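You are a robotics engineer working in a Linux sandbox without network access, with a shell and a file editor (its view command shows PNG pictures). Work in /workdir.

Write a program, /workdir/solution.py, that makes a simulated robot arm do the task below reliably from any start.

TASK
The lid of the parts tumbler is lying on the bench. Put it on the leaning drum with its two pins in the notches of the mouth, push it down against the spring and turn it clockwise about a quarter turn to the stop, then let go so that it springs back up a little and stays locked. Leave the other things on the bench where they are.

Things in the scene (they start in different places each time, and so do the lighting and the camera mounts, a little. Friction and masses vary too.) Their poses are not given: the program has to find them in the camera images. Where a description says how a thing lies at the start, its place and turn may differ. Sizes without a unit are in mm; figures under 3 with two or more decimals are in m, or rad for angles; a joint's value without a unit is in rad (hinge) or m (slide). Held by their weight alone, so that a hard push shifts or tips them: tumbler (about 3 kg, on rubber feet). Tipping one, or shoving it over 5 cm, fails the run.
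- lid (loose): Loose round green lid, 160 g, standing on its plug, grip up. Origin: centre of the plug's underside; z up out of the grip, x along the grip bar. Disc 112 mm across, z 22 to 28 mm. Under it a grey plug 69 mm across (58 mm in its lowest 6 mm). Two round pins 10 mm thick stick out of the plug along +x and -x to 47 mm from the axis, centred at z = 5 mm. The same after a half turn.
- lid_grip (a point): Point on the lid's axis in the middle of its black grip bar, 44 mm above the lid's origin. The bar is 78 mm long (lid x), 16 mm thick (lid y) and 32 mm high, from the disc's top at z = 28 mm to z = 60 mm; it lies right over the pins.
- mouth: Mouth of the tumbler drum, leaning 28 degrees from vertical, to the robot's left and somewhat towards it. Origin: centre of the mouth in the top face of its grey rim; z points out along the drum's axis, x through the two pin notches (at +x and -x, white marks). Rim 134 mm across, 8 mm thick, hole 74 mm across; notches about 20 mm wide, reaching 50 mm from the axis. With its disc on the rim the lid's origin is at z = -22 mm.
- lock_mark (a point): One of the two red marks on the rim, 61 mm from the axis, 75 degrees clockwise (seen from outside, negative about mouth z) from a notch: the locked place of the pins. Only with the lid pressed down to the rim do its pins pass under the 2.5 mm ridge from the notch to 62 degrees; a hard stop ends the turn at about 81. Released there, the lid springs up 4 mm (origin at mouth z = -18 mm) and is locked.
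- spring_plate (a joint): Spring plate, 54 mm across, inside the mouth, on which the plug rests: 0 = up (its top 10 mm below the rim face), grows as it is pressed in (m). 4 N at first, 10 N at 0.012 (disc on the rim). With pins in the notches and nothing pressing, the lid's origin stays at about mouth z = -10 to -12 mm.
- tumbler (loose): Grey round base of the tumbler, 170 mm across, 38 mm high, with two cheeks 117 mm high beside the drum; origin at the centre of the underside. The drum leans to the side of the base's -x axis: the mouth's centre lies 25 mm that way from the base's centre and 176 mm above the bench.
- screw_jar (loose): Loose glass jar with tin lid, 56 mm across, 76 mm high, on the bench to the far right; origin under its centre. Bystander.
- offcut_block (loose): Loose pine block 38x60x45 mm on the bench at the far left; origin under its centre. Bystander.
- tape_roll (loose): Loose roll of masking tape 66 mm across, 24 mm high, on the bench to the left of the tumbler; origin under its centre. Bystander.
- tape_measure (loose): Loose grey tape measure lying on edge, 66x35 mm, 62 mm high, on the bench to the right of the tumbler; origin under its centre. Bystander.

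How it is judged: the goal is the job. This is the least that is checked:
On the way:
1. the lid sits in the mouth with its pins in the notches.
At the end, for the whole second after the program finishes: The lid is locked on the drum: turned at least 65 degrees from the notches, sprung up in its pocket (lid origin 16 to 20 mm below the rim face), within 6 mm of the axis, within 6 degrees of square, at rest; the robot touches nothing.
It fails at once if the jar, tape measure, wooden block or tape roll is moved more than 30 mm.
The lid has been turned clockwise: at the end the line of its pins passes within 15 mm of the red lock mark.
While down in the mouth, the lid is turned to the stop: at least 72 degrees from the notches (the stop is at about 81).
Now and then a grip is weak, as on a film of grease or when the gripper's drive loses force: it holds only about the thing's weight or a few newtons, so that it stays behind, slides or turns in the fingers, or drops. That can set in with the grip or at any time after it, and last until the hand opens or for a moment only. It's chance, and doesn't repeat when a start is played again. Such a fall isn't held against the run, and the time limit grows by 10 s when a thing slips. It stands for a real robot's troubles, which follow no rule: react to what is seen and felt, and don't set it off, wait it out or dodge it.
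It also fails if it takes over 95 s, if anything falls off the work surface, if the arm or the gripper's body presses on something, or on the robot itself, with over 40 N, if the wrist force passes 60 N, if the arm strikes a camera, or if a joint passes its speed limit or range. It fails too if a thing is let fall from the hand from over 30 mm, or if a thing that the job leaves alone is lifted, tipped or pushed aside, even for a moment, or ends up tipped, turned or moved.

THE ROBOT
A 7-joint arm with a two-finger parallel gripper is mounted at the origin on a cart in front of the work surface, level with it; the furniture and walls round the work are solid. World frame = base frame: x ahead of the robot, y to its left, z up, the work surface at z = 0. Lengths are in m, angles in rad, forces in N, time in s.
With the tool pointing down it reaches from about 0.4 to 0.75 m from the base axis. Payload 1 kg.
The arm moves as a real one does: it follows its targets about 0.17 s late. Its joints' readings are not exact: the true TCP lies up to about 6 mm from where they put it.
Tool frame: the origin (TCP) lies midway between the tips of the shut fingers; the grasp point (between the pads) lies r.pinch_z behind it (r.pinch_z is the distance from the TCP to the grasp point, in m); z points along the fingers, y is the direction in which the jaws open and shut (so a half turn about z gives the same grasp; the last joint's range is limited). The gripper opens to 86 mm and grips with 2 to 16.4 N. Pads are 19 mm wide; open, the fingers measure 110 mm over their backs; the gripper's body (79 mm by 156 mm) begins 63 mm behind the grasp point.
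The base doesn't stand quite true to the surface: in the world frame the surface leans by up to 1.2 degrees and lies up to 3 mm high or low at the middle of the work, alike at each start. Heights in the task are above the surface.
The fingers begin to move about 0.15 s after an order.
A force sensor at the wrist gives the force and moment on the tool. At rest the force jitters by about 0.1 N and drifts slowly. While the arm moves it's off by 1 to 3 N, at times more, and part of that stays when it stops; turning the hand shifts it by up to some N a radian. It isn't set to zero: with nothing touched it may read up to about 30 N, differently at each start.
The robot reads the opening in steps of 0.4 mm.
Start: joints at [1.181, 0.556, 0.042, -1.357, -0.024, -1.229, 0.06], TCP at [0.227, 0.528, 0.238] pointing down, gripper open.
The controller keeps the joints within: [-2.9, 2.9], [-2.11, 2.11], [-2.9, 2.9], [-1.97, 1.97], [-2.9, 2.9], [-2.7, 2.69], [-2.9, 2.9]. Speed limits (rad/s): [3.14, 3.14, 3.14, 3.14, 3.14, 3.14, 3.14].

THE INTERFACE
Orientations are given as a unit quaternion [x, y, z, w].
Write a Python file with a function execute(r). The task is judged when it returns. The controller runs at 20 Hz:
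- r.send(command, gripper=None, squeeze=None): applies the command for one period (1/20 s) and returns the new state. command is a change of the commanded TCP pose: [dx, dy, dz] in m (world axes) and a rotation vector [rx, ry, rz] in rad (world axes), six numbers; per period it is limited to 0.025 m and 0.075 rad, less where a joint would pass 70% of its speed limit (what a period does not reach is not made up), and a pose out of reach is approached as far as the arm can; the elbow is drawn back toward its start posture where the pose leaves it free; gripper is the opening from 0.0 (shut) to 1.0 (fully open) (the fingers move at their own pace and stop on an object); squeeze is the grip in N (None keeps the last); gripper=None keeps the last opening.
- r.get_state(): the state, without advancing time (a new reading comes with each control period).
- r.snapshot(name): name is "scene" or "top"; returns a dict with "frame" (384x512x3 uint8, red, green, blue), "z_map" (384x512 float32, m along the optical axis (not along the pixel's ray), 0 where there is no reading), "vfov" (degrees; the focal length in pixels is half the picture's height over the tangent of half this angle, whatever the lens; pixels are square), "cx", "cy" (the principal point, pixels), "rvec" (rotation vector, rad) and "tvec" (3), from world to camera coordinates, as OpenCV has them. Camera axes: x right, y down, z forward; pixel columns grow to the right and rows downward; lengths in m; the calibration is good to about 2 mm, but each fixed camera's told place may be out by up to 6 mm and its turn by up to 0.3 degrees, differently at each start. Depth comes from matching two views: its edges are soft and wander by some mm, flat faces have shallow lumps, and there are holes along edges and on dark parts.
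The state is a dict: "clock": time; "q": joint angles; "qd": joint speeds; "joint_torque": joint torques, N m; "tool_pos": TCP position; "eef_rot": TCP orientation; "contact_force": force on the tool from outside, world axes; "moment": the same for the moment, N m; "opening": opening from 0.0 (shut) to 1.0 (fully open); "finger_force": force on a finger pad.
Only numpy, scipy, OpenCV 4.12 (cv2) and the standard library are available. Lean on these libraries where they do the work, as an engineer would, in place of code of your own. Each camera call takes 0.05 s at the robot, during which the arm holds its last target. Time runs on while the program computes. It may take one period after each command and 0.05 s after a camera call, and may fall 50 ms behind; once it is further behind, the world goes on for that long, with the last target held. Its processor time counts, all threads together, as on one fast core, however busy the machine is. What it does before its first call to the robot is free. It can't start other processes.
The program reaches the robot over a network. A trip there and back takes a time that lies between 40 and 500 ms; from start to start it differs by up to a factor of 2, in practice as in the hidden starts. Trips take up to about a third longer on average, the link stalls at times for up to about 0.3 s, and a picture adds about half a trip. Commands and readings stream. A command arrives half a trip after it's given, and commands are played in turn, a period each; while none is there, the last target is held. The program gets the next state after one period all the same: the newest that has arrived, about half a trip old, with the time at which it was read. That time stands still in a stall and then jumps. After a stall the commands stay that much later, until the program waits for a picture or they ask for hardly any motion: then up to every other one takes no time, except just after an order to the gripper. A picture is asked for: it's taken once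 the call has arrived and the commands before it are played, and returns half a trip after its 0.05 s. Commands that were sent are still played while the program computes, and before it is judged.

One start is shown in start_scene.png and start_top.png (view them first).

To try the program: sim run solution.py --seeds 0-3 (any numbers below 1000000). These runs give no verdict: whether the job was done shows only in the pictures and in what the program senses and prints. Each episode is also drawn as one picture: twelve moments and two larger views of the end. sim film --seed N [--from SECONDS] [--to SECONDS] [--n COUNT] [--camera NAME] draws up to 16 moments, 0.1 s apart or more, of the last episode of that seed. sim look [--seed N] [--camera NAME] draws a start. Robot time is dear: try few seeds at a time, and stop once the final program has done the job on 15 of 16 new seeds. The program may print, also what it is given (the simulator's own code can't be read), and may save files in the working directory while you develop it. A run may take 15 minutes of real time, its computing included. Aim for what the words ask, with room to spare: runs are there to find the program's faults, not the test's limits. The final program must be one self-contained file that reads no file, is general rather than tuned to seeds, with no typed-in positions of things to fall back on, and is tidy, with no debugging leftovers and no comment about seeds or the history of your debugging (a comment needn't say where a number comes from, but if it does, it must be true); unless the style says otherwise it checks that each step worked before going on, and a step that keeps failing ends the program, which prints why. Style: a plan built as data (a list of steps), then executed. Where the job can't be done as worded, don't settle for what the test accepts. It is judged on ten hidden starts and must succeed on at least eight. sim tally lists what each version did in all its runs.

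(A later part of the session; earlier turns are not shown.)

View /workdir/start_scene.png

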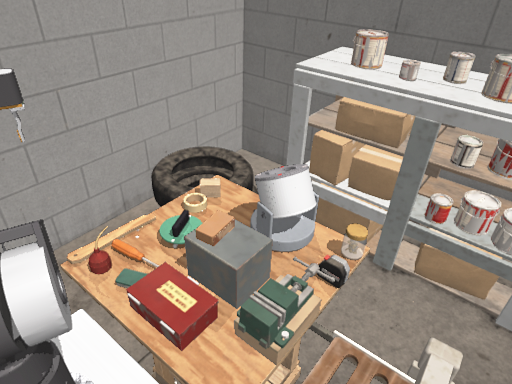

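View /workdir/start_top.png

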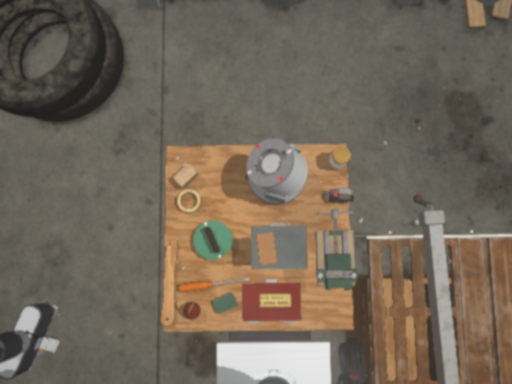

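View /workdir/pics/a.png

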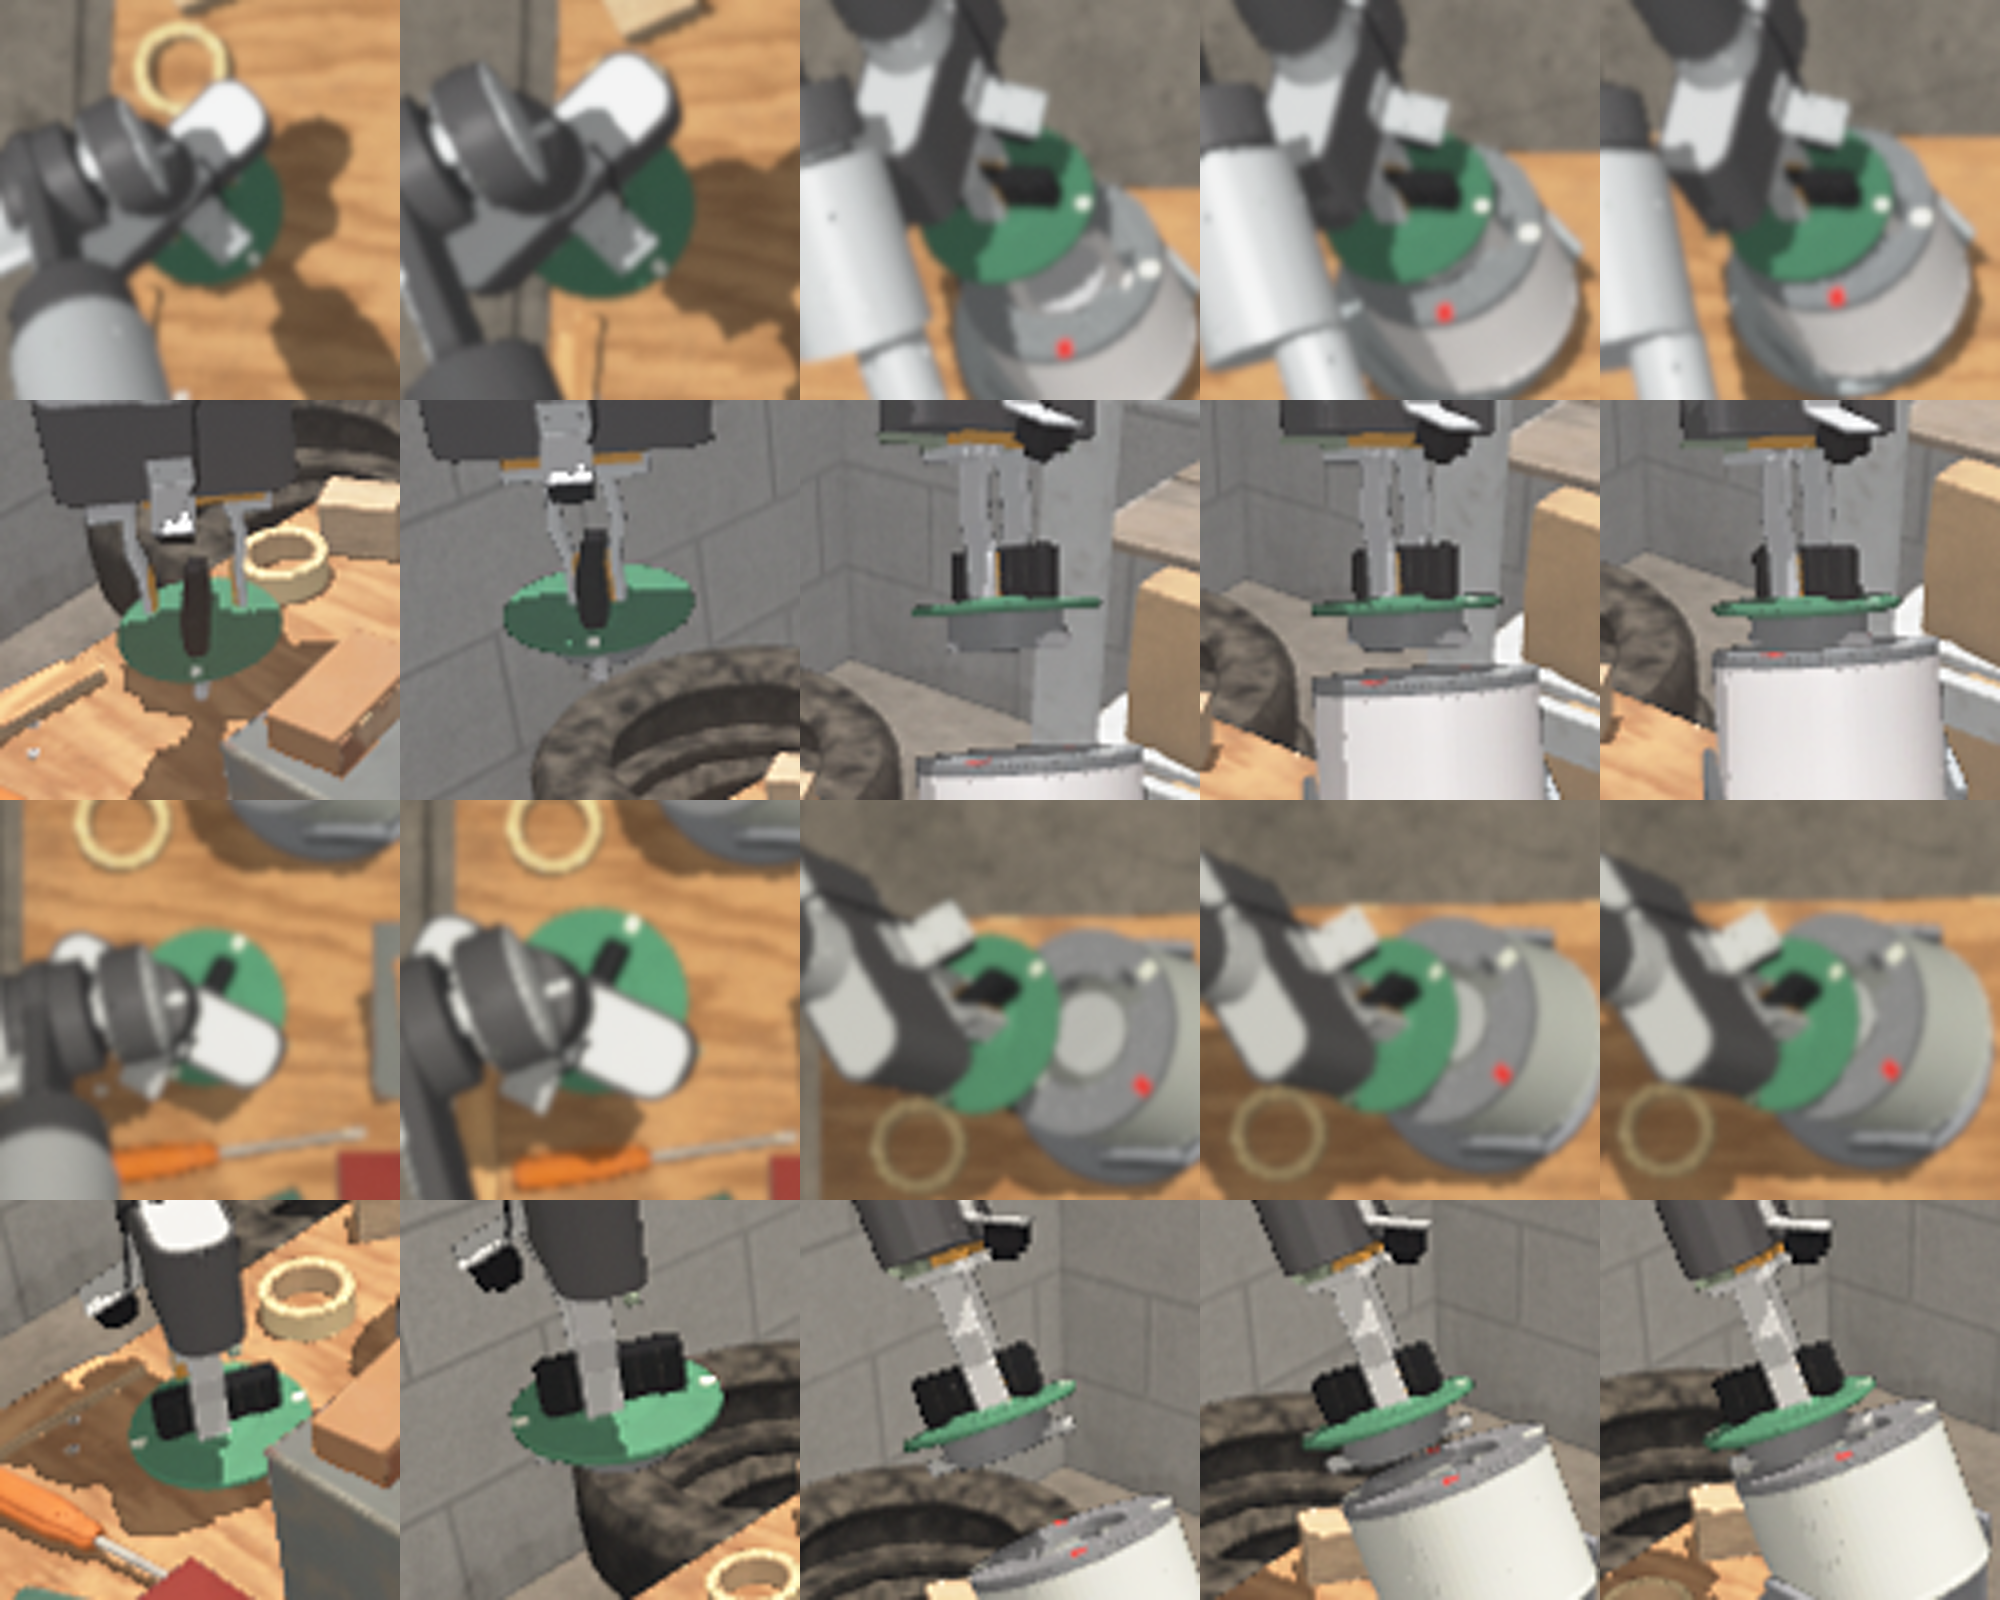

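```bash
cd /workdir; cat > p_head.py <<'E'
"""Put the lid on the leaning tumbler drum and lock it.

Poses of things are measured with the top camera. The held lid is measured in the same
camera just above the mouth, so that the camera's and the arm's errors cancel. Contact
is found with the wrist force sensor. The plans are the lists of steps at the end.
"""
import itertools
from collections import Counter, namedtuple

import cv2
import numpy as np
from scipy import ndimage
from scipy.optimize import least_squares
from scipy.spatial.distance import cdist
from scipy.spatial.transform import Rotation

MM = 1e-3
DEG = np.pi / 180

# The drum. Heights and angles on it are in the mouth's frame.
LEAN = 28 * DEG
MOUTH_HEIGHT = 176 * MM
RED_RADIUS, RED_ANGLE = 61 * MM, -75 * DEG
WHITE_RADIUS = 60.4 * MM
PLATE_Z, LOCKED_Z, SEATED_Z = -10 * MM, -18 * MM, -22 * MM
STOP_ANGLE = -81 * DEG

# The lid, in its own frame.
DISC_RADIUS, DISC_BOTTOM, DISC_TOP = 56 * MM, 22 * MM, 28 * MM
BAR_THICKNESS, BAR_TOP = 16 * MM, 60 * MM
DOT_RADIUS = 50.4 * MM


class Failure(Exception):
    """A step did not work."""


# ---------------------------------------------------------------- geometry

class Pose:
    """A rigid transform."""

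    def __init__(self, pos=(0, 0, 0), rot=Rotation.identity()):
        self.pos, self.rot = np.array(pos, float), rot

    def __mul__(self, other):
        return Pose(self.apply(other.pos), self.rot * other.rot)

    def inv(self):
        return Pose(-self.rot.inv().apply(self.pos), self.rot.inv())

    def apply(self, points):
        return points @ self.rot.as_matrix().T + self.pos

    def shifted(self, offset):
        return Pose(self.pos + offset, self.rot)

    @property
    def x(self):
        return self.rot.apply([1, 0, 0])

    @property
    def z(self):
        return self.rot.apply([0, 0, 1])


def screw(height=0.0, angle=0.0):
    """A shift along z with a turn about it."""
    return Pose([0, 0, height], Rotation.from_rotvec([0, 0, angle]))


def upright(point, normal):
    """A frame at a point, with z along a normal."""
    return Pose(point, Rotation.align_vectors([normal], [[0, 0, 1]])[0])


def ring(radius, angles, z=0.0):
    return np.c_[radius * np.cos(angles), radius * np.sin(angles), np.broadcast_to(z, len(angles))]


def heading(vector):
    return np.arctan2(vector[1], vector[0])


def angle_between(a, b):
    return np.arctan2(np.linalg.norm(np.cross(a, b)), a @ b)


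def fit_plane(points):
    """A frame on the roughly level plane through most of the points."""
    if len(points) < 30:
        raise Failure("too few depth readings")
    middle = np.median(points, axis=0)
    terms = np.c_[points[:, :2] - middle[:2], np.ones(len(points))]
    a, b, z = least_squares(lambda p: terms @ p - points[:, 2], [0, 0, middle[2]],
                            jac=lambda p: terms.copy(), loss="cauchy", f_scale=4 * MM).x
    return upright(np.r_[middle[:2], z], [-a, -b, 1])


# ---------------------------------------------------------------- vision

class View:
    """The mean of some snapshots, with its points in the world frame."""

    def __init__(self, shots):
        shot = shots[0]
        self.rgb = np.mean([s["frame"] for s in shots], axis=0, dtype=np.float32)
        depths = np.array([s["z_map"] for s in shots])
        depth = depths.sum(0) / np.maximum((depths > 0).sum(0), 1)
        self.valid = depth > 0
        self.focal = depth.shape[0] / 2 / np.tan(shot["vfov"] * DEG / 2)
        self.centre = np.array([shot["cx"], shot["cy"]])
        self.from_world = Pose(shot["tvec"], Rotation.from_rotvec(shot["rvec"]))
        self.eye = self.from_world.inv().pos
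        self.pixels = np.dstack(np.indices(depth.shape)[::-1]).astype(float)
        self.points = self.eye + self.rays(self.pixels) * depth[..., None]

    def rays(self, pixels):
        xy = (pixels - self.centre) / self.focal
        return np.concatenate([xy, np.ones_like(xy[..., :1])], -1) @ self.from_world.rot.as_matrix()

    def project(self, points):
        p = self.from_world.apply(points)
        return p[..., :2] / p[..., 2:] * self.focal + self.centre

    def on_plane(self, pixels, frame, height=0.0):
        """Where the pixels' rays meet the plane z = height of a frame, in that frame."""
        eye = frame.inv().apply(self.eye)
        rays = self.rays(pixels) @ frame.rot.as_matrix()
        return eye + rays * (height - eye[2]) / rays[..., 2:]


def sample(image, pixels):
    return ndimage.map_coordinates(image, [pixels[..., 1], pixels[..., 0]], order=1, mode="nearest")


def find_spot(image, guess, reach):
    """Sub-pixel centre and contrast of the brightest spot within reach of a pixel."""
    def patch(centre, half):
        return cv2.getRectSubPix(image, (2 * half + 1,) * 2, tuple(map(float, centre)))

    guess = np.round(guess)
    near = ndimage.gaussian_filter(patch(guess, reach + 3), 0.8)[3:-3, 3:-3]
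    peak = guess - reach + np.unravel_index(near.argmax(), near.shape)[::-1]
    spot = patch(peak, 3)
    floor, top = np.percentile(spot, 35), spot[2:5, 2:5].max()
    weight = np.maximum(spot - (0.55 * floor + 0.45 * top), 1e-6)
    return peak - 3 + ndimage.center_of_mass(weight)[::-1], top - floor


def find_bench(view):
    """A frame on the wooden bench top."""
    reach = np.hypot(view.points[..., 0], view.points[..., 1])
    wood = view.valid & (view.rgb[..., 0] > 1.3 * view.rgb[..., 2])
    wood &= (abs(view.points[..., 2]) < 25 * MM) & (reach > 0.3) & (reach < 0.8)
    return fit_plane(view.points[ndimage.binary_erosion(wood, iterations=2)][::3])


def find_mouth(view, bench):
    """The mouth's frame, fitted to the two red and two white marks on the rim."""
    red, green, blue = view.rgb.transpose(2, 0, 1)
    redness, whiteness = red - 2 * green + blue, view.rgb.min(2)
    height = ndimage.maximum_filter((view.points - bench.pos) @ bench.z * view.valid, 5)
    labels, count = ndimage.label(
        (redness > 40) & (red > 1.4 * green) & (abs(height - MOUTH_HEIGHT) < 55 * MM))
    reds = [find_spot(redness, centre[::-1], 1)[0]
            for centre in ndimage.center_of_mass(redness, labels, range(1, count + 1))]
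    marks = np.r_[ring(RED_RADIUS, [RED_ANGLE, RED_ANGLE + np.pi]), ring(WHITE_RADIUS, [0, np.pi])]

    def mouth(p):
        return bench * Pose([p[0], p[1], MOUTH_HEIGHT], Rotation.from_euler("ZYZ", [p[2], LEAN, p[3]]))

    fits = []
    for pair in itertools.combinations(reds, 2):
        a, b = view.on_plane(np.array(pair), bench, MOUTH_HEIGHT)
        if not 95 * MM < np.linalg.norm(a - b) < 135 * MM:
            continue
        centre = (a + b) / 2
        radius = np.linalg.norm((view.points - bench.apply(centre))[..., :2], axis=-1)
        rim = fit_plane(view.points[view.valid & (radius > 42 * MM) & (radius < 58 * MM)])
        start = np.r_[centre[:2], heading((bench.inv() * rim).z), 0]
        start[3] = heading(view.on_plane(pair[0], mouth(start))) - RED_ANGLE
        whites = [find_spot(whiteness, guess, 2)[0] for guess in view.project(mouth(start).apply(marks[2:]))]
        seen = np.r_[pair, whites]
        fits.append(least_squares(lambda p: (view.project(mouth(p).apply(marks)) - seen).ravel(), start))
    best = min(fits, key=lambda fit: fit.cost, default=None)
    if best is None or abs(best.fun).max() > 0.7:
        raise Failure("the marks on the drum's rim are not seen")
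    return mouth(best.x)


def green_mask(view):
    red, green, blue = view.rgb.transpose(2, 0, 1)
    return (green > 1.25 * red + 4) & (green > 1.1 * blue)


def disc_face(view, mask):
    """Depth points well inside a green patch."""
    return view.points[ndimage.binary_erosion(mask, iterations=2) & view.valid]


def fit_disc(view, mask, rot):
    """The pose of a lid of known orientation from a green patch, which may be partly hidden.

    Depth gives the disc's height and its outline gives the centre. Also returns the share
    of the outline that was seen.
    """
    face = disc_face(view, mask)
    if len(face) < 30:
        raise Failure("the lid's disc is not seen")
    lid = Pose(face.mean(0), rot)
    lid = lid * screw(np.median((face - lid.pos) @ lid.z) - DISC_TOP)

    border = view.on_plane(view.pixels[mask & ~ndimage.binary_erosion(mask)], lid, DISC_TOP)[:, :2]
    centres = np.mgrid[-50:51:2, -50:51:2].reshape(2, -1).T * MM
    excess = cdist(centres, border) - DISC_RADIUS
    votes = (abs(excess) < 3 * MM).sum(1) - (excess > 5 * MM).sum(1)
    lid = lid * Pose(np.r_[centres[votes.argmax()], 0])

    angles = np.linspace(0, 2 * np.pi, 90, endpoint=False)
    outward = ring(1.0, angles)
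    offsets = np.linspace(-8 * MM, 8 * MM, 33)
    greenness = view.rgb[..., 1] - view.rgb[..., 0]
    for _ in range(3):
        wall_seen = outward @ lid.inv().apply(view.eye) > DISC_RADIUS
        outline = ring(DISC_RADIUS, angles, np.where(wall_seen, DISC_BOTTOM, DISC_TOP))
        pixels = view.project(lid.apply(outline[:, None] + outward[:, None] * offsets[:, None]))
        inside = sample(mask.astype(float), pixels[:, [0, -1]])
        fall = np.maximum(-np.diff(sample(greenness, pixels), axis=1), 1e-6) ** 2
        edge = fall @ (offsets[1:] + offsets[:-1]) / 2 / fall.sum(1)
        seen = (inside[:, 0] > 0.9) & (inside[:, 1] < 0.1)
        if seen.sum() < 12:
            return lid, 0.0
        fit = least_squares(lambda shift: outward[seen, :2] @ shift - edge[seen], [0, 0],
                            loss="cauchy", f_scale=0.5 * MM)
        lid = lid * Pose(np.r_[fit.x, 0])
    return lid, (abs(fit.fun) < 1.5 * MM).sum() / len(angles)


def find_held_lid(view, expected):
    """The lid in the hand, near its expected pose. It can only swing about the jaws' axis."""
    near = np.linalg.norm(view.pixels - view.project(expected.apply([0, 0, DISC_TOP])), axis=-1)
    mask = green_mask(view) & (near < 90 * MM * view.focal / np.linalg.norm(view.eye - expected.pos))
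    mask &= ~view.valid | (abs((view.points - expected.pos) @ expected.z) < 70 * MM)
    normal = (expected.inv() * fit_plane(disc_face(view, mask))).z
    swing = np.arctan2(normal[0], normal[2])
    rot = expected.rot * Rotation.from_rotvec([0, swing if abs(swing) > 5 * DEG else 0, 0])
    lid, share = fit_disc(view, mask, rot)
    if share < 0.2:
        raise Failure("the lid is not seen in the hand")
    return lid


def find_free_lid(view, likely_axes):
    """The lid in full view, grip up. Its axis is one of the likely ones if it is close to it."""
    labels, _ = ndimage.label(ndimage.binary_dilation(green_mask(view), iterations=2))
    found = []
    for label in np.flatnonzero(np.bincount(labels.ravel())[1:] > 500) + 1:
        mask = green_mask(view) & (labels == label)
        try:
            normal = fit_plane(disc_face(view, mask)).z
            normal = next((axis for axis in likely_axes if angle_between(axis, normal) < 6 * DEG), normal)
            found.append(fit_disc(view, mask, upright([0, 0, 0], normal).rot))
        except Failure:
            continue
    lid, share = max(found, key=lambda item: item[1], default=(None, 0.0))
    if share < 0.45:
        raise Failure("the lid is not seen")

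    angles = np.arange(0, 180) * DEG
    along_bar = np.stack([ring(radius * MM, angles, BAR_TOP - 8 * MM) for radius in range(-32, 33, 4)])
    brightness = sample(view.rgb[..., 1], view.project(lid.apply(along_bar))).mean(0)
    if brightness.min() > 0.7 * np.median(brightness):
        raise Failure("the lid does not lie with its grip up")
    lid = lid * screw(angle=angles[brightness.argmin()])
    guesses = view.project(lid.apply(ring(DOT_RADIUS, [0, np.pi], DISC_TOP)))
    dots = view.on_plane(np.array([find_spot(view.rgb.min(2), guess, 2)[0] for guess in guesses]), lid, DISC_TOP)
    if np.linalg.norm(dots.mean(0)[:2]) < 2.5 * MM:
        lid = lid * screw(angle=heading(dots[0] - dots[1]))
    return lid
E
cat > t1.py <<'E'
from p_head import *
import pickle,glob,time
np.set_printoptions(precision=2,suppress=True,linewidth=200)
for f in sorted(glob.glob('data/g_*')):
    d=pickle.load(open(f,'rb'))
    for k in range(2):
        t=time.time();v=View([d['top'][k]]);B=find_bench(v);M=find_mouth(v,B);t1=time.time();L=find_free_lid(v,[B.z,M.z])
        print(M.pos*1e3,heading(M.z)/DEG,L.pos*1e3,(B.inv()*L).pos[2]*1e3,heading(L.x)/DEG,t1-t,time.time()-t1)
        dots=v.on_plane(np.array([find_spot(v.rgb.min(2), g, 2)[0] for g in v.project(L.apply(ring(DOT_RADIUS,[0,np.pi],DISC_TOP)))]),L,DISC_TOP);print('   dots',dots.mean(0)*1e3)
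for f in sorted(glob.glob('data/e_*')):
    log,shots=pickle.load(open(f,'rb'));print(f, np.max([s['q'] for s in log],0),np.min([s['q'] for s in log],0))
    v=View([shots['start']['top']]);B=find_bench(v);M=find_mouth(v,B)
    for n in('h60','h15','in'):
        s=shots[n]['state'];T=Pose(s['tool_pos'],Rotation.from_quat(s['eef_rot']));E=T*Pose([0,0,.028],Rotation.from_rotvec([np.pi,0,0]))
        v=View([shots[n]['top']]);L=find_held_lid(v,E)
        m=green_mask(v)&(np.linalg.norm(v.pixels-v.project(E.pos),axis=-1)<40)
        dots=v.on_plane(np.array([find_spot(v.rgb.min(2), g, 2)[0] for g in v.project(L.apply(ring(DOT_RADIUS,[0,np.pi],DISC_TOP)))]),L,DISC_TOP)
        print(n,'vs exp',(E.inv()*L).pos*1e3,'in mouth',(M.inv()*L).pos*1e3,(E.inv()*fit_plane(disc_face(v,m))).z/DEG,fit_disc(v,m,E.rot)[1],dots[1]*1e3)
E
python3 t1.py
```

```text
[606.13 115.15 172.24] 83.16776994988945 [412.64 181.87   2.2 ] 0.9577644048378245 152.68503199865182 0.07074999809265137 0.03636360168457031
   dots [-0.54 -1.36 28.  ]
[606.11 115.14 172.3 ] 83.19319285672604 [412.59 181.81   2.53] 1.0542576679497444 152.6907216118385 0.05606245994567871 0.03673982620239258
   dots [-0.54 -1.38 28.  ]
[634.32 -12.15 174.93] 41.39923119435839 [499.15 235.97   3.68] -0.5577644762579312 44.38362346347063 0.06022524833679199 0.039070844650268555
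   dots [ 0.4   1.04 28.  ]
[634.25 -12.11 175.24] 41.337486820786346 [499.23 235.78   4.94] 0.4798227115903955 44.369504792201724 0.05723071098327637 0.04125666618347168
   dots [ 0.35  1.13 28.  ]
[612.28 -38.69 175.37] 65.59609974285976 [427.79 159.6    4.42] -0.5085785057342609 106.3525228948499 0.07625174522399902 0.03817868232727051
   dots [ 0.41 -1.05 28.  ]
[612.26 -38.68 175.55] 65.53426733482482 [427.88 159.65   3.53] -1.1299056165568877 106.35137219684695 0.05907392501831055 0.039853572845458984
   dots [ 0.41 -1.   28.  ]
[616.96  -6.1  179.1 ] 43.2329215493837 [474.24 219.67   9.3 ] 1.2917131812479732 97.72921462678113 0.05449843406677246 0.04148101806640625
   dots [-0.17 -0.   28.  ]
[616.89  -6.08 179.46] 43.21831879824143 [476.34 221.79  10.43] 2.0330795249117375 98.00907100426505 0.051573991775512695 0.03772711753845215
   dots [-0.3  -0.07 28.  ]
data/e_1799214375883.pkl [ 1.18  1.13  0.97 -0.27  0.06 -0.75  0.06] [-0.04  0.5  -0.09 -1.62 -1.1  -2.25 -1.22]
h60 vs exp [ 1.44 -3.51  1.18] in mouth [10.03  2.95 60.99] [-2.97 -0.   57.22] 0.4222222222222222 [-52.02   0.97  28.  ]
h15 vs exp [ 4.73 -3.22  3.3 ] in mouth [13.31  3.18 18.17] [-5.22  5.95 56.75] 0.43333333333333335 [-51.69  -0.41  28.  ]
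in vs exp [ 1.32 -2.97  1.29] in mouth [ 9.55  3.45 -0.54] [-4.25  2.92 57.06] 0.4666666666666667 [-52.04   1.38  28.  ]
data/e_1799214377223.pkl [ 1.18  0.87  0.3  -0.94  0.28 -0.61  0.84] [ 0.31  0.37 -0.35 -1.86 -0.55 -1.73 -1.66]
h60 vs exp [26.84 -4.05  0.75] in mouth [25.53 -5.21 61.48] [-6.13  8.12 56.38] 0.43333333333333335 [-52.1   -0.93  28.  ]
h15 vs exp [22.81 -3.    0.59] in mouth [21.43 -4.13 16.34] [-0.17 -0.62 57.29] 0.45555555555555555 [-52.11   1.47  28.  ]
in vs exp [23.   -3.63  0.18] in mouth [21.28 -5.2   0.08] [-3.32  3.13 57.11] 0.4777777777777778 [-51.88   1.39  28.  ]
```

```bash
cd /workdir; python3 - <<'E'
s=open('p_head.py').read()
i=s.index('def find_held_lid')
s=s[:i]+'''def green_near(view, lid):
    """The green pixels around where the lid is expected."""
    disc = lid.apply([0, 0, DISC_TOP])
    distance = np.linalg.norm(disc - view.eye)
    near = np.linalg.norm(view.pixels - view.project(disc), axis=-1) < 90 * MM * view.focal / distance
    return green_mask(view) & near


def find_dots(view, lid):
    """The white dots at the ends of the grip bar, in the lid's frame.

    Returns (expected, seen) for each one that shows close to where it should be.
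    """
    dots = []
    for expected in ring(DOT_RADIUS, [0, np.pi], DISC_TOP):
        pixel, contrast = find_spot(view.rgb.min(2), view.project(lid.apply(expected)), 1)
        seen = view.on_plane(pixel, lid, DISC_TOP)
        around = view.project(lid.apply(expected * [0.9, 0.9, 1] + np.outer([-1, 1], [0, 13 * MM, 0])))
        on_disc = sample(green_mask(view).astype(float), around).min() > 0.5
        if on_disc and contrast > 25 and np.linalg.norm(seen - expected) < 4.5 * MM:
            dots.append((expected, seen))
    return dots


def find_swing(side, expected):
    """How far the held lid has swung about the jaws' axis, from its disc seen nearly edge-on."""
    mask = ndimage.binary_opening(green_near(side, expected), np.ones((2, 2)))
    if mask.sum() < 40:
        raise Failure("the lid is not seen in the hand")
    angles = np.linspace(0, 2 * np.pi, 120, endpoint=False)
    directions = ring(1.0, angles)[:, :2].T
    extent = (side.pixels[mask] @ directions).max(0)
    disc = np.r_[ring(DISC_RADIUS, angles, DISC_TOP), ring(DISC_RADIUS, angles, DISC_BOTTOM)]

    def misfit(p):
        swung = expected * Pose(rot=Rotation.from_rotvec([0, p[0], 0]))
        return ((side.project(swung.apply(disc)) + p[1:3]) @ directions).max(0) + p[3] - extent

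    return least_squares(misfit, np.zeros(4), loss="soft_l1", f_scale=0.5).x[0]


def find_held_lid(top, side, expected):
    """The lid in the hand, near its expected pose."""
    swing = find_swing(side, expected)
    rot = expected.rot * Rotation.from_rotvec([0, swing if abs(swing) > 3 * DEG else 0, 0])
    lid, share = fit_disc(top, green_near(top, expected), rot)
    if share < 0.2 or np.linalg.norm(lid.pos - expected.pos) > 50 * MM:
        raise Failure("the lid is not seen in the hand")
    errors = [seen - dot for dot, seen in find_dots(top, lid)]
    return lid * Pose(np.mean(errors, axis=0)) if errors else lid


def find_free_lid(view, likely_axes):
    """The lid in full view, grip up. Its axis is one of the likely ones if it is close to it."""
    green = green_mask(view)
    labels, _ = ndimage.label(ndimage.binary_dilation(green, iterations=2))
    found = []
    for label in np.flatnonzero(np.bincount(labels.ravel())[1:] > 500) + 1:
        mask = green & (labels == label)
        try:
            normal = fit_plane(disc_face(view, mask)).z
            normal = next((axis for axis in likely_axes if angle_between(axis, normal) < 10 * DEG), normal)
            found.append(fit_disc(view, mask, upright([0, 0, 0], normal).rot))
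        except Failure:
            continue
    lid, share = max(found, key=lambda item: item[1], default=(None, 0.0))
    if share < 0.45:
        raise Failure("the lid is not seen")

    angles = np.arange(0, 180) * DEG
    along_bar = np.stack([ring(radius * MM, angles, BAR_TOP - 8 * MM) for radius in range(-32, 33, 4)])
    brightness = sample(view.rgb[..., 1], view.project(lid.apply(along_bar))).mean(0)
    if brightness.min() > 0.7 * np.median(brightness):
        raise Failure("the lid does not lie with its grip up")
    lid = lid * screw(angle=angles[brightness.argmin()])
    dots = [seen for _, seen in find_dots(view, lid)]
    if len(dots) == 2:
        lid = lid * Pose(np.mean(dots, axis=0) * [1, 1, 0]) * screw(angle=heading(dots[0] - dots[1]))
    return lid
'''
open('p_head.py','w').write(s)
E
cat > t1.py <<'E'
from p_head import *
import pickle,glob,time
np.set_printoptions(precision=2,suppress=True,linewidth=200)
for f in sorted(glob.glob('data/g_*')):
    d=pickle.load(open(f,'rb'))
    for k in range(2):
        v=View([d['top'][k]]);B=find_bench(v);M=find_mouth(v,B);L=find_free_lid(v,[B.z,M.z])
        s=View([d['scene'][k]]);L2,sh=fit_disc(s,green_near(s,L),L.rot)
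        print(L.pos*1e3,heading(L.x)/DEG,len(find_dots(v,L)),(L2.pos-L.pos)*1e3,sh)
for f in sorted(glob.glob('data/e_*')):
    log,shots=pickle.load(open(f,'rb'));print(f)
    v=View([shots['start']['top']]);B=find_bench(v);M=find_mouth(v,B)
    for n in('h60','h15','in'):
        s=shots[n]['state'];T=Pose(s['tool_pos'],Rotation.from_quat(s['eef_rot']));E=T*Pose([0,0,.028],Rotation.from_rotvec([np.pi,0,0]))
        v=View([shots[n]['top']]);s=View([shots[n]['scene']]);t=time.time();L=find_held_lid(v,s,E);t=time.time()-t
        print(n,'vs exp',(E.inv()*L).pos*1e3,'in mouth',(M.inv()*L).pos*1e3,find_swing(s,E)/DEG,find_swing(s,E*Pose(rot=Rotation.from_rotvec([0,20*DEG,0])))/DEG,len(find_dots(v,L)),t)
E
python3 t1.py
```

```text
[413.74 182.83   2.19] 152.68503199865182 2 [ 6.81 -7.54  3.64] 0.32222222222222224
[413.71 182.79   2.52] 152.6907216118385 2 [ 6.96 -7.13  2.99] 0.3333333333333333
[498.71 237.     3.7 ] 44.38362346347063 2 [-6.21 -3.72  5.16] 0.4888888888888889
[498.69 236.83   4.97] 44.369504792201724 2 [-6.9  -4.47  4.63] 0.4777777777777778
[427.79 159.6    4.42] 100.99316415543194 1 [ 1.59  5.85 -2.71] 0.43333333333333335
[427.88 159.65   3.53] 100.99426688063852 1 [ 1.07  5.12 -1.19] 0.43333333333333335
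[474.27 219.5    9.29] 97.7292145253021 2 [-6.46  5.97 -4.53] 0.4666666666666667
[474.27 219.39  10.27] 97.75581628309409 2 [-8.68  1.89 -5.6 ] 0.34444444444444444
data/e_1799214375883.pkl
h60 vs exp [-0.18 -2.54  1.18] in mouth [ 8.44  3.96 60.95] -1.8342648122543312 -21.82893810223458 1 0.04602479934692383
h15 vs exp [-0.16 -1.75  1.82] in mouth [ 8.49  4.76 16.59] -0.14100019099976796 -20.1410003119265 1 0.042841434478759766
in vs exp [-0.32 -1.59  1.29] in mouth [ 7.95  4.88 -0.6 ] -0.9435303464119407 -20.943530398003322 1 0.046602487564086914
data/e_1799214377223.pkl
h60 vs exp [21.16 -2.84 -1.07] in mouth [19.85 -4.   59.66] -1.0244634095746692 -21.024463336372154 1 0.046920061111450195
h15 vs exp [21.07 -1.49  0.66] in mouth [19.7  -2.62 16.41] -1.257654569561397 -21.25765496727691 1 0.0443568229675293
in vs exp [21.51 -2.22  0.2 ] in mouth [19.8  -3.79  0.1 ] -1.5213843725540288 -21.5213840745051 1 0.05001211166381836
```

```bash
cd /workdir; python3 - <<'E'
s=open('p_head.py').read()
s=s.replace('''    lid = lid * screw(angle=angles[brightness.argmin()])
''','''    darkness = np.maximum(np.median(brightness) - brightness, 0)
    lid = lid * screw(angle=np.angle(darkness @ np.exp(2j * angles)) / 2)
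''')
s=s.replace('''DOT_RADIUS = 50.4 * MM
''','''DOT_RADIUS = 50.4 * MM

# The robot.
PERIOD = 0.05
LAG = 0.7                   # from a command to the reading that shows it done, s
FULL_OPENING, READY_OPENING = 86 * MM, 50 * MM
SQUEEZE = 16.4
FLIP = Rotation.from_rotvec([np.pi, 0, 0])      # the tool's frame in that of the lid it holds

# The way the job is done.
CLEARANCE = 65 * MM         # of the carried lid above the mouth's centre
HIGH_HOVER, LOW_HOVER = 35 * MM, 10 * MM
PRESS_FORCE = 14.0
MAX_FAILURES = 3            # of any one step
''')
open('p_head.py','w').write(s)
E
cat > p_tail.py <<'E'


# ---------------------------------------------------------------- motion

class Arm:
    """Straight-line moves of the tool, on top of the controller's incremental commands."""

    def __init__(self, robot):
        self.robot = robot
        self.state = robot.get_state()
        self.target = self.pose
        self.tare = self.wrench

    @property
    def pose(self):
        return Pose(self.state["tool_pos"], Rotation.from_quat(self.state["eef_rot"]))

    @property
    def opening(self):
        return self.state["opening"] * FULL_OPENING

    @property
    def wrench(self):
        return np.r_[self.state["contact_force"], self.state["moment"]]

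    @property
    def force(self):
        return (self.wrench - self.tare)[:3]

    @property
    def push(self):
        """The force with which the tool pushes along its fingers."""
        return -self.force @ self.pose.z

    @property
    def twist(self):
        """The moment with which the tool turns clockwise."""
        return -(self.wrench - self.tare)[3:] @ self.pose.z

    def step(self, target, **gripper):
        turn = (target.rot * self.target.rot.inv()).as_rotvec()
        self.state = self.robot.send(np.r_[target.pos - self.target.pos, turn], **gripper)
        self.target = target

    def set_opening(self, opening):
        self.step(self.target, gripper=opening / FULL_OPENING, squeeze=SQUEEZE)

    def wait(self, seconds):
        end = self.state["clock"] + seconds
        while self.state["clock"] < end:
            self.step(self.target)

    def settle(self):
        """Wait until the readings show the arm at rest."""
        self.wait(LAG)
        for _ in range(15):
            before = self.pose
            self.wait(0.12)
            change = before.inv() * self.pose
            if np.linalg.norm(change.pos) < 0.2 * MM and change.rot.magnitude() < 0.1 * DEG:
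                break

    def zero_force(self):
        readings = []
        for _ in range(4):
            self.step(self.target)
            readings.append(self.wrench)
        self.tare = np.mean(readings, axis=0)

    def path_to(self, goal, speed, turn_rate, smooth):
        start = self.target
        shift, turn = goal.pos - start.pos, (goal.rot * start.rot.inv()).as_rotvec()
        seconds = max(np.linalg.norm(shift) / speed, np.linalg.norm(turn) / turn_rate)
        shares = np.linspace(0, 1, int(seconds / PERIOD) + 3)[1:]
        for share in shares ** 2 * (3 - 2 * shares) if smooth else shares:
            yield Pose(start.pos + share * shift, Rotation.from_rotvec(share * turn) * start.rot)

    def move(self, goal, speed=0.16, check=lambda: None):
        """Send a smooth move through free space, without waiting for its end."""
        for pose in self.path_to(goal, speed, 0.8, smooth=True):
            self.step(pose)
            check()

    def rest(self):
        """Settle in free space, and take up whatever the controller did not reach."""
        self.settle()
        self.target = self.pose

    def go(self, goal, tolerance, speed=0.16, check=lambda: None):
        """Move through free space until at rest within a tolerance of the goal."""
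        for _ in range(3):
            self.move(goal, speed, check)
            self.rest()
            miss = np.linalg.norm(goal.pos - self.pose.pos)
            if miss < tolerance:
                return
        if miss > tolerance + 2 * MM:
            raise Failure(f"the arm stays {miss / MM:.0f} mm short of its goal")

    def advance(self, distance, speed, until):
        """Creep along the fingers. Returns whether a condition stopped it before the distance."""
        for pose in self.path_to(self.target * screw(distance), speed, 1.0, smooth=False):
            if until():
                return True
            self.step(pose)
        end = self.state["clock"] + LAG
        while self.state["clock"] < end and not until():
            self.step(self.target)
        return until()

    def look(self, camera, shots=1):
        view = View([self.robot.snapshot(camera) for _ in range(shots)])
        self.step(self.target)
        return view


# ---------------------------------------------------------------- steps

class Job:
    """What is known so far. Poses of things are as the top camera gives them."""

    def __init__(self, robot):
        self.arm = Arm(robot)
        self.home = self.arm.pose
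        self.bench = self.mouth = self.lid = None
        self.offset = np.zeros(3)       # the camera's idea of a place minus the arm's
        self.held = Pose([0, 0, DISC_TOP], FLIP)        # the lid in the tool's frame
        self.sighting = None
        self.slipped = False

    def tool_for(self, lid):
        return lid.shifted(-self.offset) * self.held.inv()

    def tool_at(self, height, angle):
        """The tool's pose that puts the held lid on the drum's axis."""
        return self.tool_for(self.mouth * screw(height, angle))

    def held_lid(self, tool=None):
        return ((tool or self.arm.pose) * self.held).shifted(self.offset)

    def in_mouth(self, lid):
        """A lid's distance from the drum's axis, height, turn from the notches and tilt."""
        local = self.mouth.inv() * lid
        angle = (heading(local.x) + 135 * DEG) % np.pi - 135 * DEG
        return np.hypot(*local.pos[:2]), local.pos[2], angle, angle_between(lid.z, self.mouth.z)

    @property
    def depth(self):
        return self.in_mouth(self.held_lid())[1]

    def at_travel_height(self, tool):
        return Pose([*tool.pos[:2], self.mouth.pos[2] + CLEARANCE + DISC_TOP], tool.rot)

    def check_hold(self):
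        if self.arm.opening < BAR_THICKNESS - 4 * MM:
            raise Failure("the lid is not in the fingers")


def facing(frame, direction, angle=0.0):
    """Of a frame and its half turn, the one whose x axis, turned by an angle, points along a direction."""
    return frame if (frame * screw(angle=angle)).x[:2] @ direction[:2] > 0 else frame * screw(angle=np.pi)


def survey(job):
    top = job.arm.look("top", shots=2)
    job.bench = find_bench(top)
    mouth = find_mouth(top, job.bench)
    # The last joint is in mid-range when the tool's x axis points away from the base.
    job.mouth = facing(mouth, mouth.apply([0, 0, 0.4]), STOP_ANGLE / 2)
    job.lid = find_free_lid(top, [job.bench.z, job.mouth.z])
    side = job.arm.look("scene")
    second, share = fit_disc(side, green_near(side, job.lid), job.lid.rot)
    if share > 0.2 and np.linalg.norm(second.pos - job.lid.pos) < 25 * MM:
        job.offset = (job.lid.pos - second.pos) / 2


def reach_lid(job):
    arm = job.arm
    job.held = Pose([0, 0, DISC_TOP], FLIP)
    lid = facing(job.lid, job.lid.pos / np.linalg.norm(job.lid.pos) + 0.8 * job.mouth.x)
    arm.set_opening(READY_OPENING)
    arm.move(job.at_travel_height(arm.target))
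    arm.move(job.at_travel_height(job.tool_for(lid * screw(60 * MM))), speed=0.2)
    arm.move(job.tool_for(lid * screw(45 * MM)))
    arm.rest()
    arm.go(job.tool_for(lid * screw(13 * MM)), 3 * MM, speed=0.06)


def grasp(job):
    """Touch the disc with the finger tips and shut them on the bar. The tips back up a later push."""
    arm = job.arm
    arm.zero_force()
    if not arm.advance(28 * MM, 5 * MM, until=lambda: arm.push > 1.8):
        raise Failure("the finger tips do not find the disc")
    touch = arm.pose
    arm.move(touch * screw(-2 * MM))
    arm.set_opening(0.0)
    arm.wait(LAG + 0.6)
    if abs(arm.opening - BAR_THICKNESS) > 3 * MM:
        raise Failure(f"the fingers stop {arm.opening / MM:.0f} mm apart, not on the bar")
    job.offset += touch.z * ((job.lid.pos - job.held_lid(touch).pos) @ touch.z)
    job.slipped = False


def carry(job):
    arm = job.arm
    hover = job.tool_at(HIGH_HOVER, STOP_ANGLE)
    arm.move(arm.target * screw(-15 * MM), speed=0.04, check=job.check_hold)
    arm.move(job.at_travel_height(arm.target), check=job.check_hold)
    arm.move(job.at_travel_height(hover), speed=0.13, check=job.check_hold)
    arm.go(hover, 12 * MM, speed=0.08, check=job.check_hold)


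def sight(job):
    """Measure the held lid, and take its swing and place into the model. Returns the shift."""
    arm = job.arm
    top, side = arm.look("top"), arm.look("scene")
    job.check_hold()
    expected = job.held_lid()
    lid = find_held_lid(top, side, expected)
    job.offset += lid.pos - expected.pos
    job.held = Pose(job.held.pos, arm.pose.rot.inv() * lid.rot)
    shift = lid.pos - expected.pos
    print("sight", (expected.inv() * lid).pos / MM, angle_between(lid.z, expected.z) / DEG, find_swing(side, expected) / DEG, len(find_dots(top, lid)), job.offset / MM)#DBG
    if abs(shift @ lid.z) > 7 * MM or angle_between(lid.z, expected.z) > 3 * DEG:
        job.slipped = True
    return shift


def calibrate(job):
    """See the lid at both ends of the turn, to tell its place in the hand from the camera's error."""
    arm = job.arm
    sight(job)
    first = arm.pose
    arm.go(job.tool_at(HIGH_HOVER - 10 * MM, 0), 8 * MM, check=job.check_hold)
    shift = sight(job)
    lever = (arm.pose.rot.as_matrix() - first.rot.as_matrix())[:, :2]
    in_hand = np.r_[np.linalg.lstsq(lever, shift, rcond=None)[0], 0]
    print("in_hand", in_hand / MM)#DBG
    if abs(in_hand[1]) > 4 * MM or abs(shift @ job.mouth.z) > 4 * MM:
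        job.slipped = True
        return
    job.held = job.held.shifted(in_hand)
    job.offset -= arm.pose.rot.apply(in_hand)


def align(job):
    """Bring the lid just over the mouth, its pins over the notches, until a picture agrees."""
    for _ in range(3):
        job.arm.go(job.tool_at(LOW_HOVER, 0), 1 * MM, speed=0.03, check=job.check_hold)
        sight(job)
        off_axis, _, angle, tilt = job.in_mouth(job.held_lid())
        print("align", (job.mouth.inv() * job.held_lid()).pos / MM, angle / DEG, tilt / DEG)#DBG
        if off_axis < 1.5 * MM and abs(angle) < 2 * DEG and tilt < 2 * DEG:
            return
    if off_axis > 3 * MM:
        raise Failure(f"the lid stays {off_axis / MM:.1f} mm off the drum's axis")


def insert(job):
    """Lower the plug through the mouth until it rests on the spring plate."""
    arm = job.arm
    arm.zero_force()
    felt = arm.advance(job.depth - PLATE_Z + 6 * MM, 5 * MM, until=lambda: arm.push > 3)
    print("insert", job.depth / MM, arm.force)#DBG
    job.check_hold()
    if not felt:
        job.slipped = True
    elif job.depth > PLATE_Z + 5 * MM:
        raise Failure("the lid catches on the rim")


def press(job):
    """Push the lid down against the spring until its disc bears on the rim."""
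    arm = job.arm
    def bearing():
        return arm.push > PRESS_FORCE - 2
    room = job.in_mouth(job.held_lid(arm.target))[1] - SEATED_Z
    if not arm.advance(room + 8 * MM, 2.5 * MM, until=bearing):
        raise Failure("the lid does not come to bear on the rim")
    print("press", job.depth / MM, arm.push)#DBG
    arm.wait(LAG)
    print("pressed", job.depth / MM, arm.push, arm.force)#DBG
    job.check_hold()
    if job.depth > SEATED_Z + 5 * MM:
        raise Failure("the lid sticks on its way down")


def turn(job):
    """Turn the pressed lid clockwise about its own axis until the stop is felt."""
    arm = job.arm
    lid = job.held_lid(arm.target)
    start = job.in_mouth(lid)[2]
    arm.tare[3:] = arm.wrench[3:]
    angle = start
    while angle > STOP_ANGLE - 6 * DEG:
        angle -= (20 if angle > STOP_ANGLE + 8 * DEG else 8) * DEG * PERIOD
        arm.step(job.tool_for(lid * screw(0, angle - start)))
        if arm.twist > 0.9:
            break
    arm.settle()
    print("turn", job.in_mouth(job.held_lid())[2] / DEG, arm.twist, arm.opening / MM, arm.force)#DBG


def release(job):
    """Open the fingers, so that the lid can spring up, and draw them back along the bar."""
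    arm = job.arm
    arm.set_opening(READY_OPENING)
    arm.wait(0.5)
    arm.move(arm.target * screw(-8 * MM), speed=0.015)
    arm.move(arm.target * screw(-45 * MM), speed=0.08)


def stand_clear(job):
    """Take the arm out of the top camera's view of the work."""
    arm = job.arm
    away = job.at_travel_height(job.home)
    arm.move(Pose([*arm.target.pos[:2], away.pos[2] + 20 * MM], arm.target.rot))
    arm.move(away.shifted([0, 0, 20 * MM]), speed=0.25)
    arm.rest()


def inspect(job):
    top = job.arm.look("top")
    job.lid = find_free_lid(top, [job.bench.z, job.mouth.z])
    print("final", np.array(job.in_mouth(job.lid)) / [MM, MM, DEG, DEG])#DBG


def execute(r):
    job = Job(r)
    for step in (survey, reach_lid, grasp, carry, calibrate, align, insert, press, turn, release, stand_clear, inspect):
        print("%.1f" % job.arm.state["clock"], step.__name__)#DBG
        r.tag = step.__name__#DBG
        step(job)
E
cat > wrap.py <<'E'

import pickle as _p, time as _t, traceback as _tb
np.set_printoptions(precision=2,suppress=True,linewidth=200)
class _R:
    def __init__(s,r): s.r=r;s.log=[];s.shots=[];s.tag='';s.pinch_z=r.pinch_z
    def get_state(s): return s.r.get_state()
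    def send(s,c,**k):
        st=s.r.send(c,**k);s.log.append(dict(st,cmd=np.array(c),tag=s.tag));return st
    def snapshot(s,n):
        x=s.r.snapshot(n);s.shots.append((n,s.tag,len(s.log),x));return x
_ex=execute
def execute(r):
    R=_R(r)
    try: _ex(R)
    except Exception: print(_tb.format_exc()[-600:])
    finally:
        n='data/r_%d.pkl'%(_t.time()*1000%1e8);print('log',n);_p.dump((R.log,R.shots),open(n,'wb'))
E
cat > mk.sh <<'E'
cat p_head.py p_tail.py wrap.py > dev.py
cat p_head.py p_tail.py | grep -v '#DBG' > solution.py
E
sh mk.sh; python3 t1.py | head -8; sim run dev.py --seeds 0-1
```

```text
[413.74 182.83   2.19] -27.31496800134818 2 [ 6.81 -7.54  3.64] 0.32222222222222224
[413.71 182.79   2.52] -27.30927838816154 2 [ 6.96 -7.13  2.99] 0.3333333333333333
[498.71 237.     3.7 ] 44.383623463470634 2 [-6.21 -3.72  5.16] 0.4888888888888889
[498.69 236.83   4.97] 44.36950479220172 2 [-6.9  -4.47  4.63] 0.4777777777777778
[428.68 160.29   4.41] -73.64747710515012 2 [ 0.68  5.18 -2.69] 0.43333333333333335
[428.72 160.33   3.51] -73.64862780315306 2 [ 0.18  4.47 -1.18] 0.43333333333333335
[474.27 219.5    9.29] -82.27078537321887 2 [-6.44  5.97 -4.54] 0.45555555555555555
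[474.27 219.39  10.27] -82.24418361590654 2 [-6.35  6.19 -5.59] 0.45555555555555555
seed 0: ran (59.58 s)
  peaks (forces smoothed over 0.04 s; joint_speed as a share of its limit): {'wrist_N': 17.29, 'joint_speed': 0.58}
  printed:
    0.0 survey
    2.0 reach_lid
    9.9 grasp
    15.2 carry
    21.9 calibrate
    sight [-0.57  1.56  0.87] 0.0 0.8370057086953346 1 [ 2.92  3.71 -0.62]
    sight [0.32 0.28 0.34] 0.0 -0.48863061365565047 1 [ 2.81  4.16 -0.36]
    in_hand [0.32 0.05 0.  ]
    29.3 align
    sight [ 0.33 -0.13 -0.09] 0.0 -1.341663235669956 1 [ 2.86  4.13 -0.47]
    align [ 0.24 -0.12  9.82] -0.019521681531051376 0.019123934621481306
    33.8 insert
    insert -9.055233679260699 [1.23 1.5  3.07]
    38.8 press
    press -21.141222400674785 12.048824812230176
    pressed -21.194611616124348 15.10711339263814 [ 4.81  4.5  13.61]
    44.3 turn
    turn -86.10151195213663 0.8395496680651204 17.324666822539164 [ 2.71  2.05 15.02]
    50.7 release
    52.5 stand_clear
    57.0 inspect
    final [  2.51 -16.31 -75.52   0.  ]
    log data/r_14835618.pkl
seed 1: ran (54.23 s)
  peaks (forces smoothed over 0.04 s; joint_speed as a share of its limit): {'wrist_N': 24.3, 'joint_speed': 0.52}
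  printed:
    0.0 survey
    1.5 reach_lid
    9.0 grasp
    13.6 carry
    19.9 calibrate
    sight [-9.35  5.79 -1.99] 12.833823561922172 12.833823561922177 0 [-14.21   1.28  -3.97]
    sight [ -3.71 -11.14   4.49] 12.4054157330719 -12.405415733071898 1 [-2.73  6.02 -2.05]
    in_hand [-7.65  3.29  0.  ]
    25.4 align
    sight [ 0.11 -0.67  0.73] 0.0 -1.34509251803178 1 [-2.21  6.75 -1.64]
    align [ 0.11 -0.84 10.73] -0.003199469008489299 0.034001173301022945
    29.7 insert
    insert -7.880799145909001 [-1.02  1.22  3.08]
    34.4 press
    press -20.030336626429612 12.25716987975471
    pressed -20.11299393323099 14.885933055128334 [-0.32  6.8  13.29]
    40.0 turn
    turn -86.19806711728839 0.6789930228885849 17.324666822539164 [ 1.05  5.8  23.46]
    46.2 release
    48.0 stand_clear
    51.9 inspect
    final [  3.59 -17.05 -73.4    0.  ]
    log data/r_14834071.pkl
seed 0 drawn, picture: /workdir/pics/film_8_0.png
seed 1 drawn, picture: /workdir/pics/film_8_1.png
2 run
```

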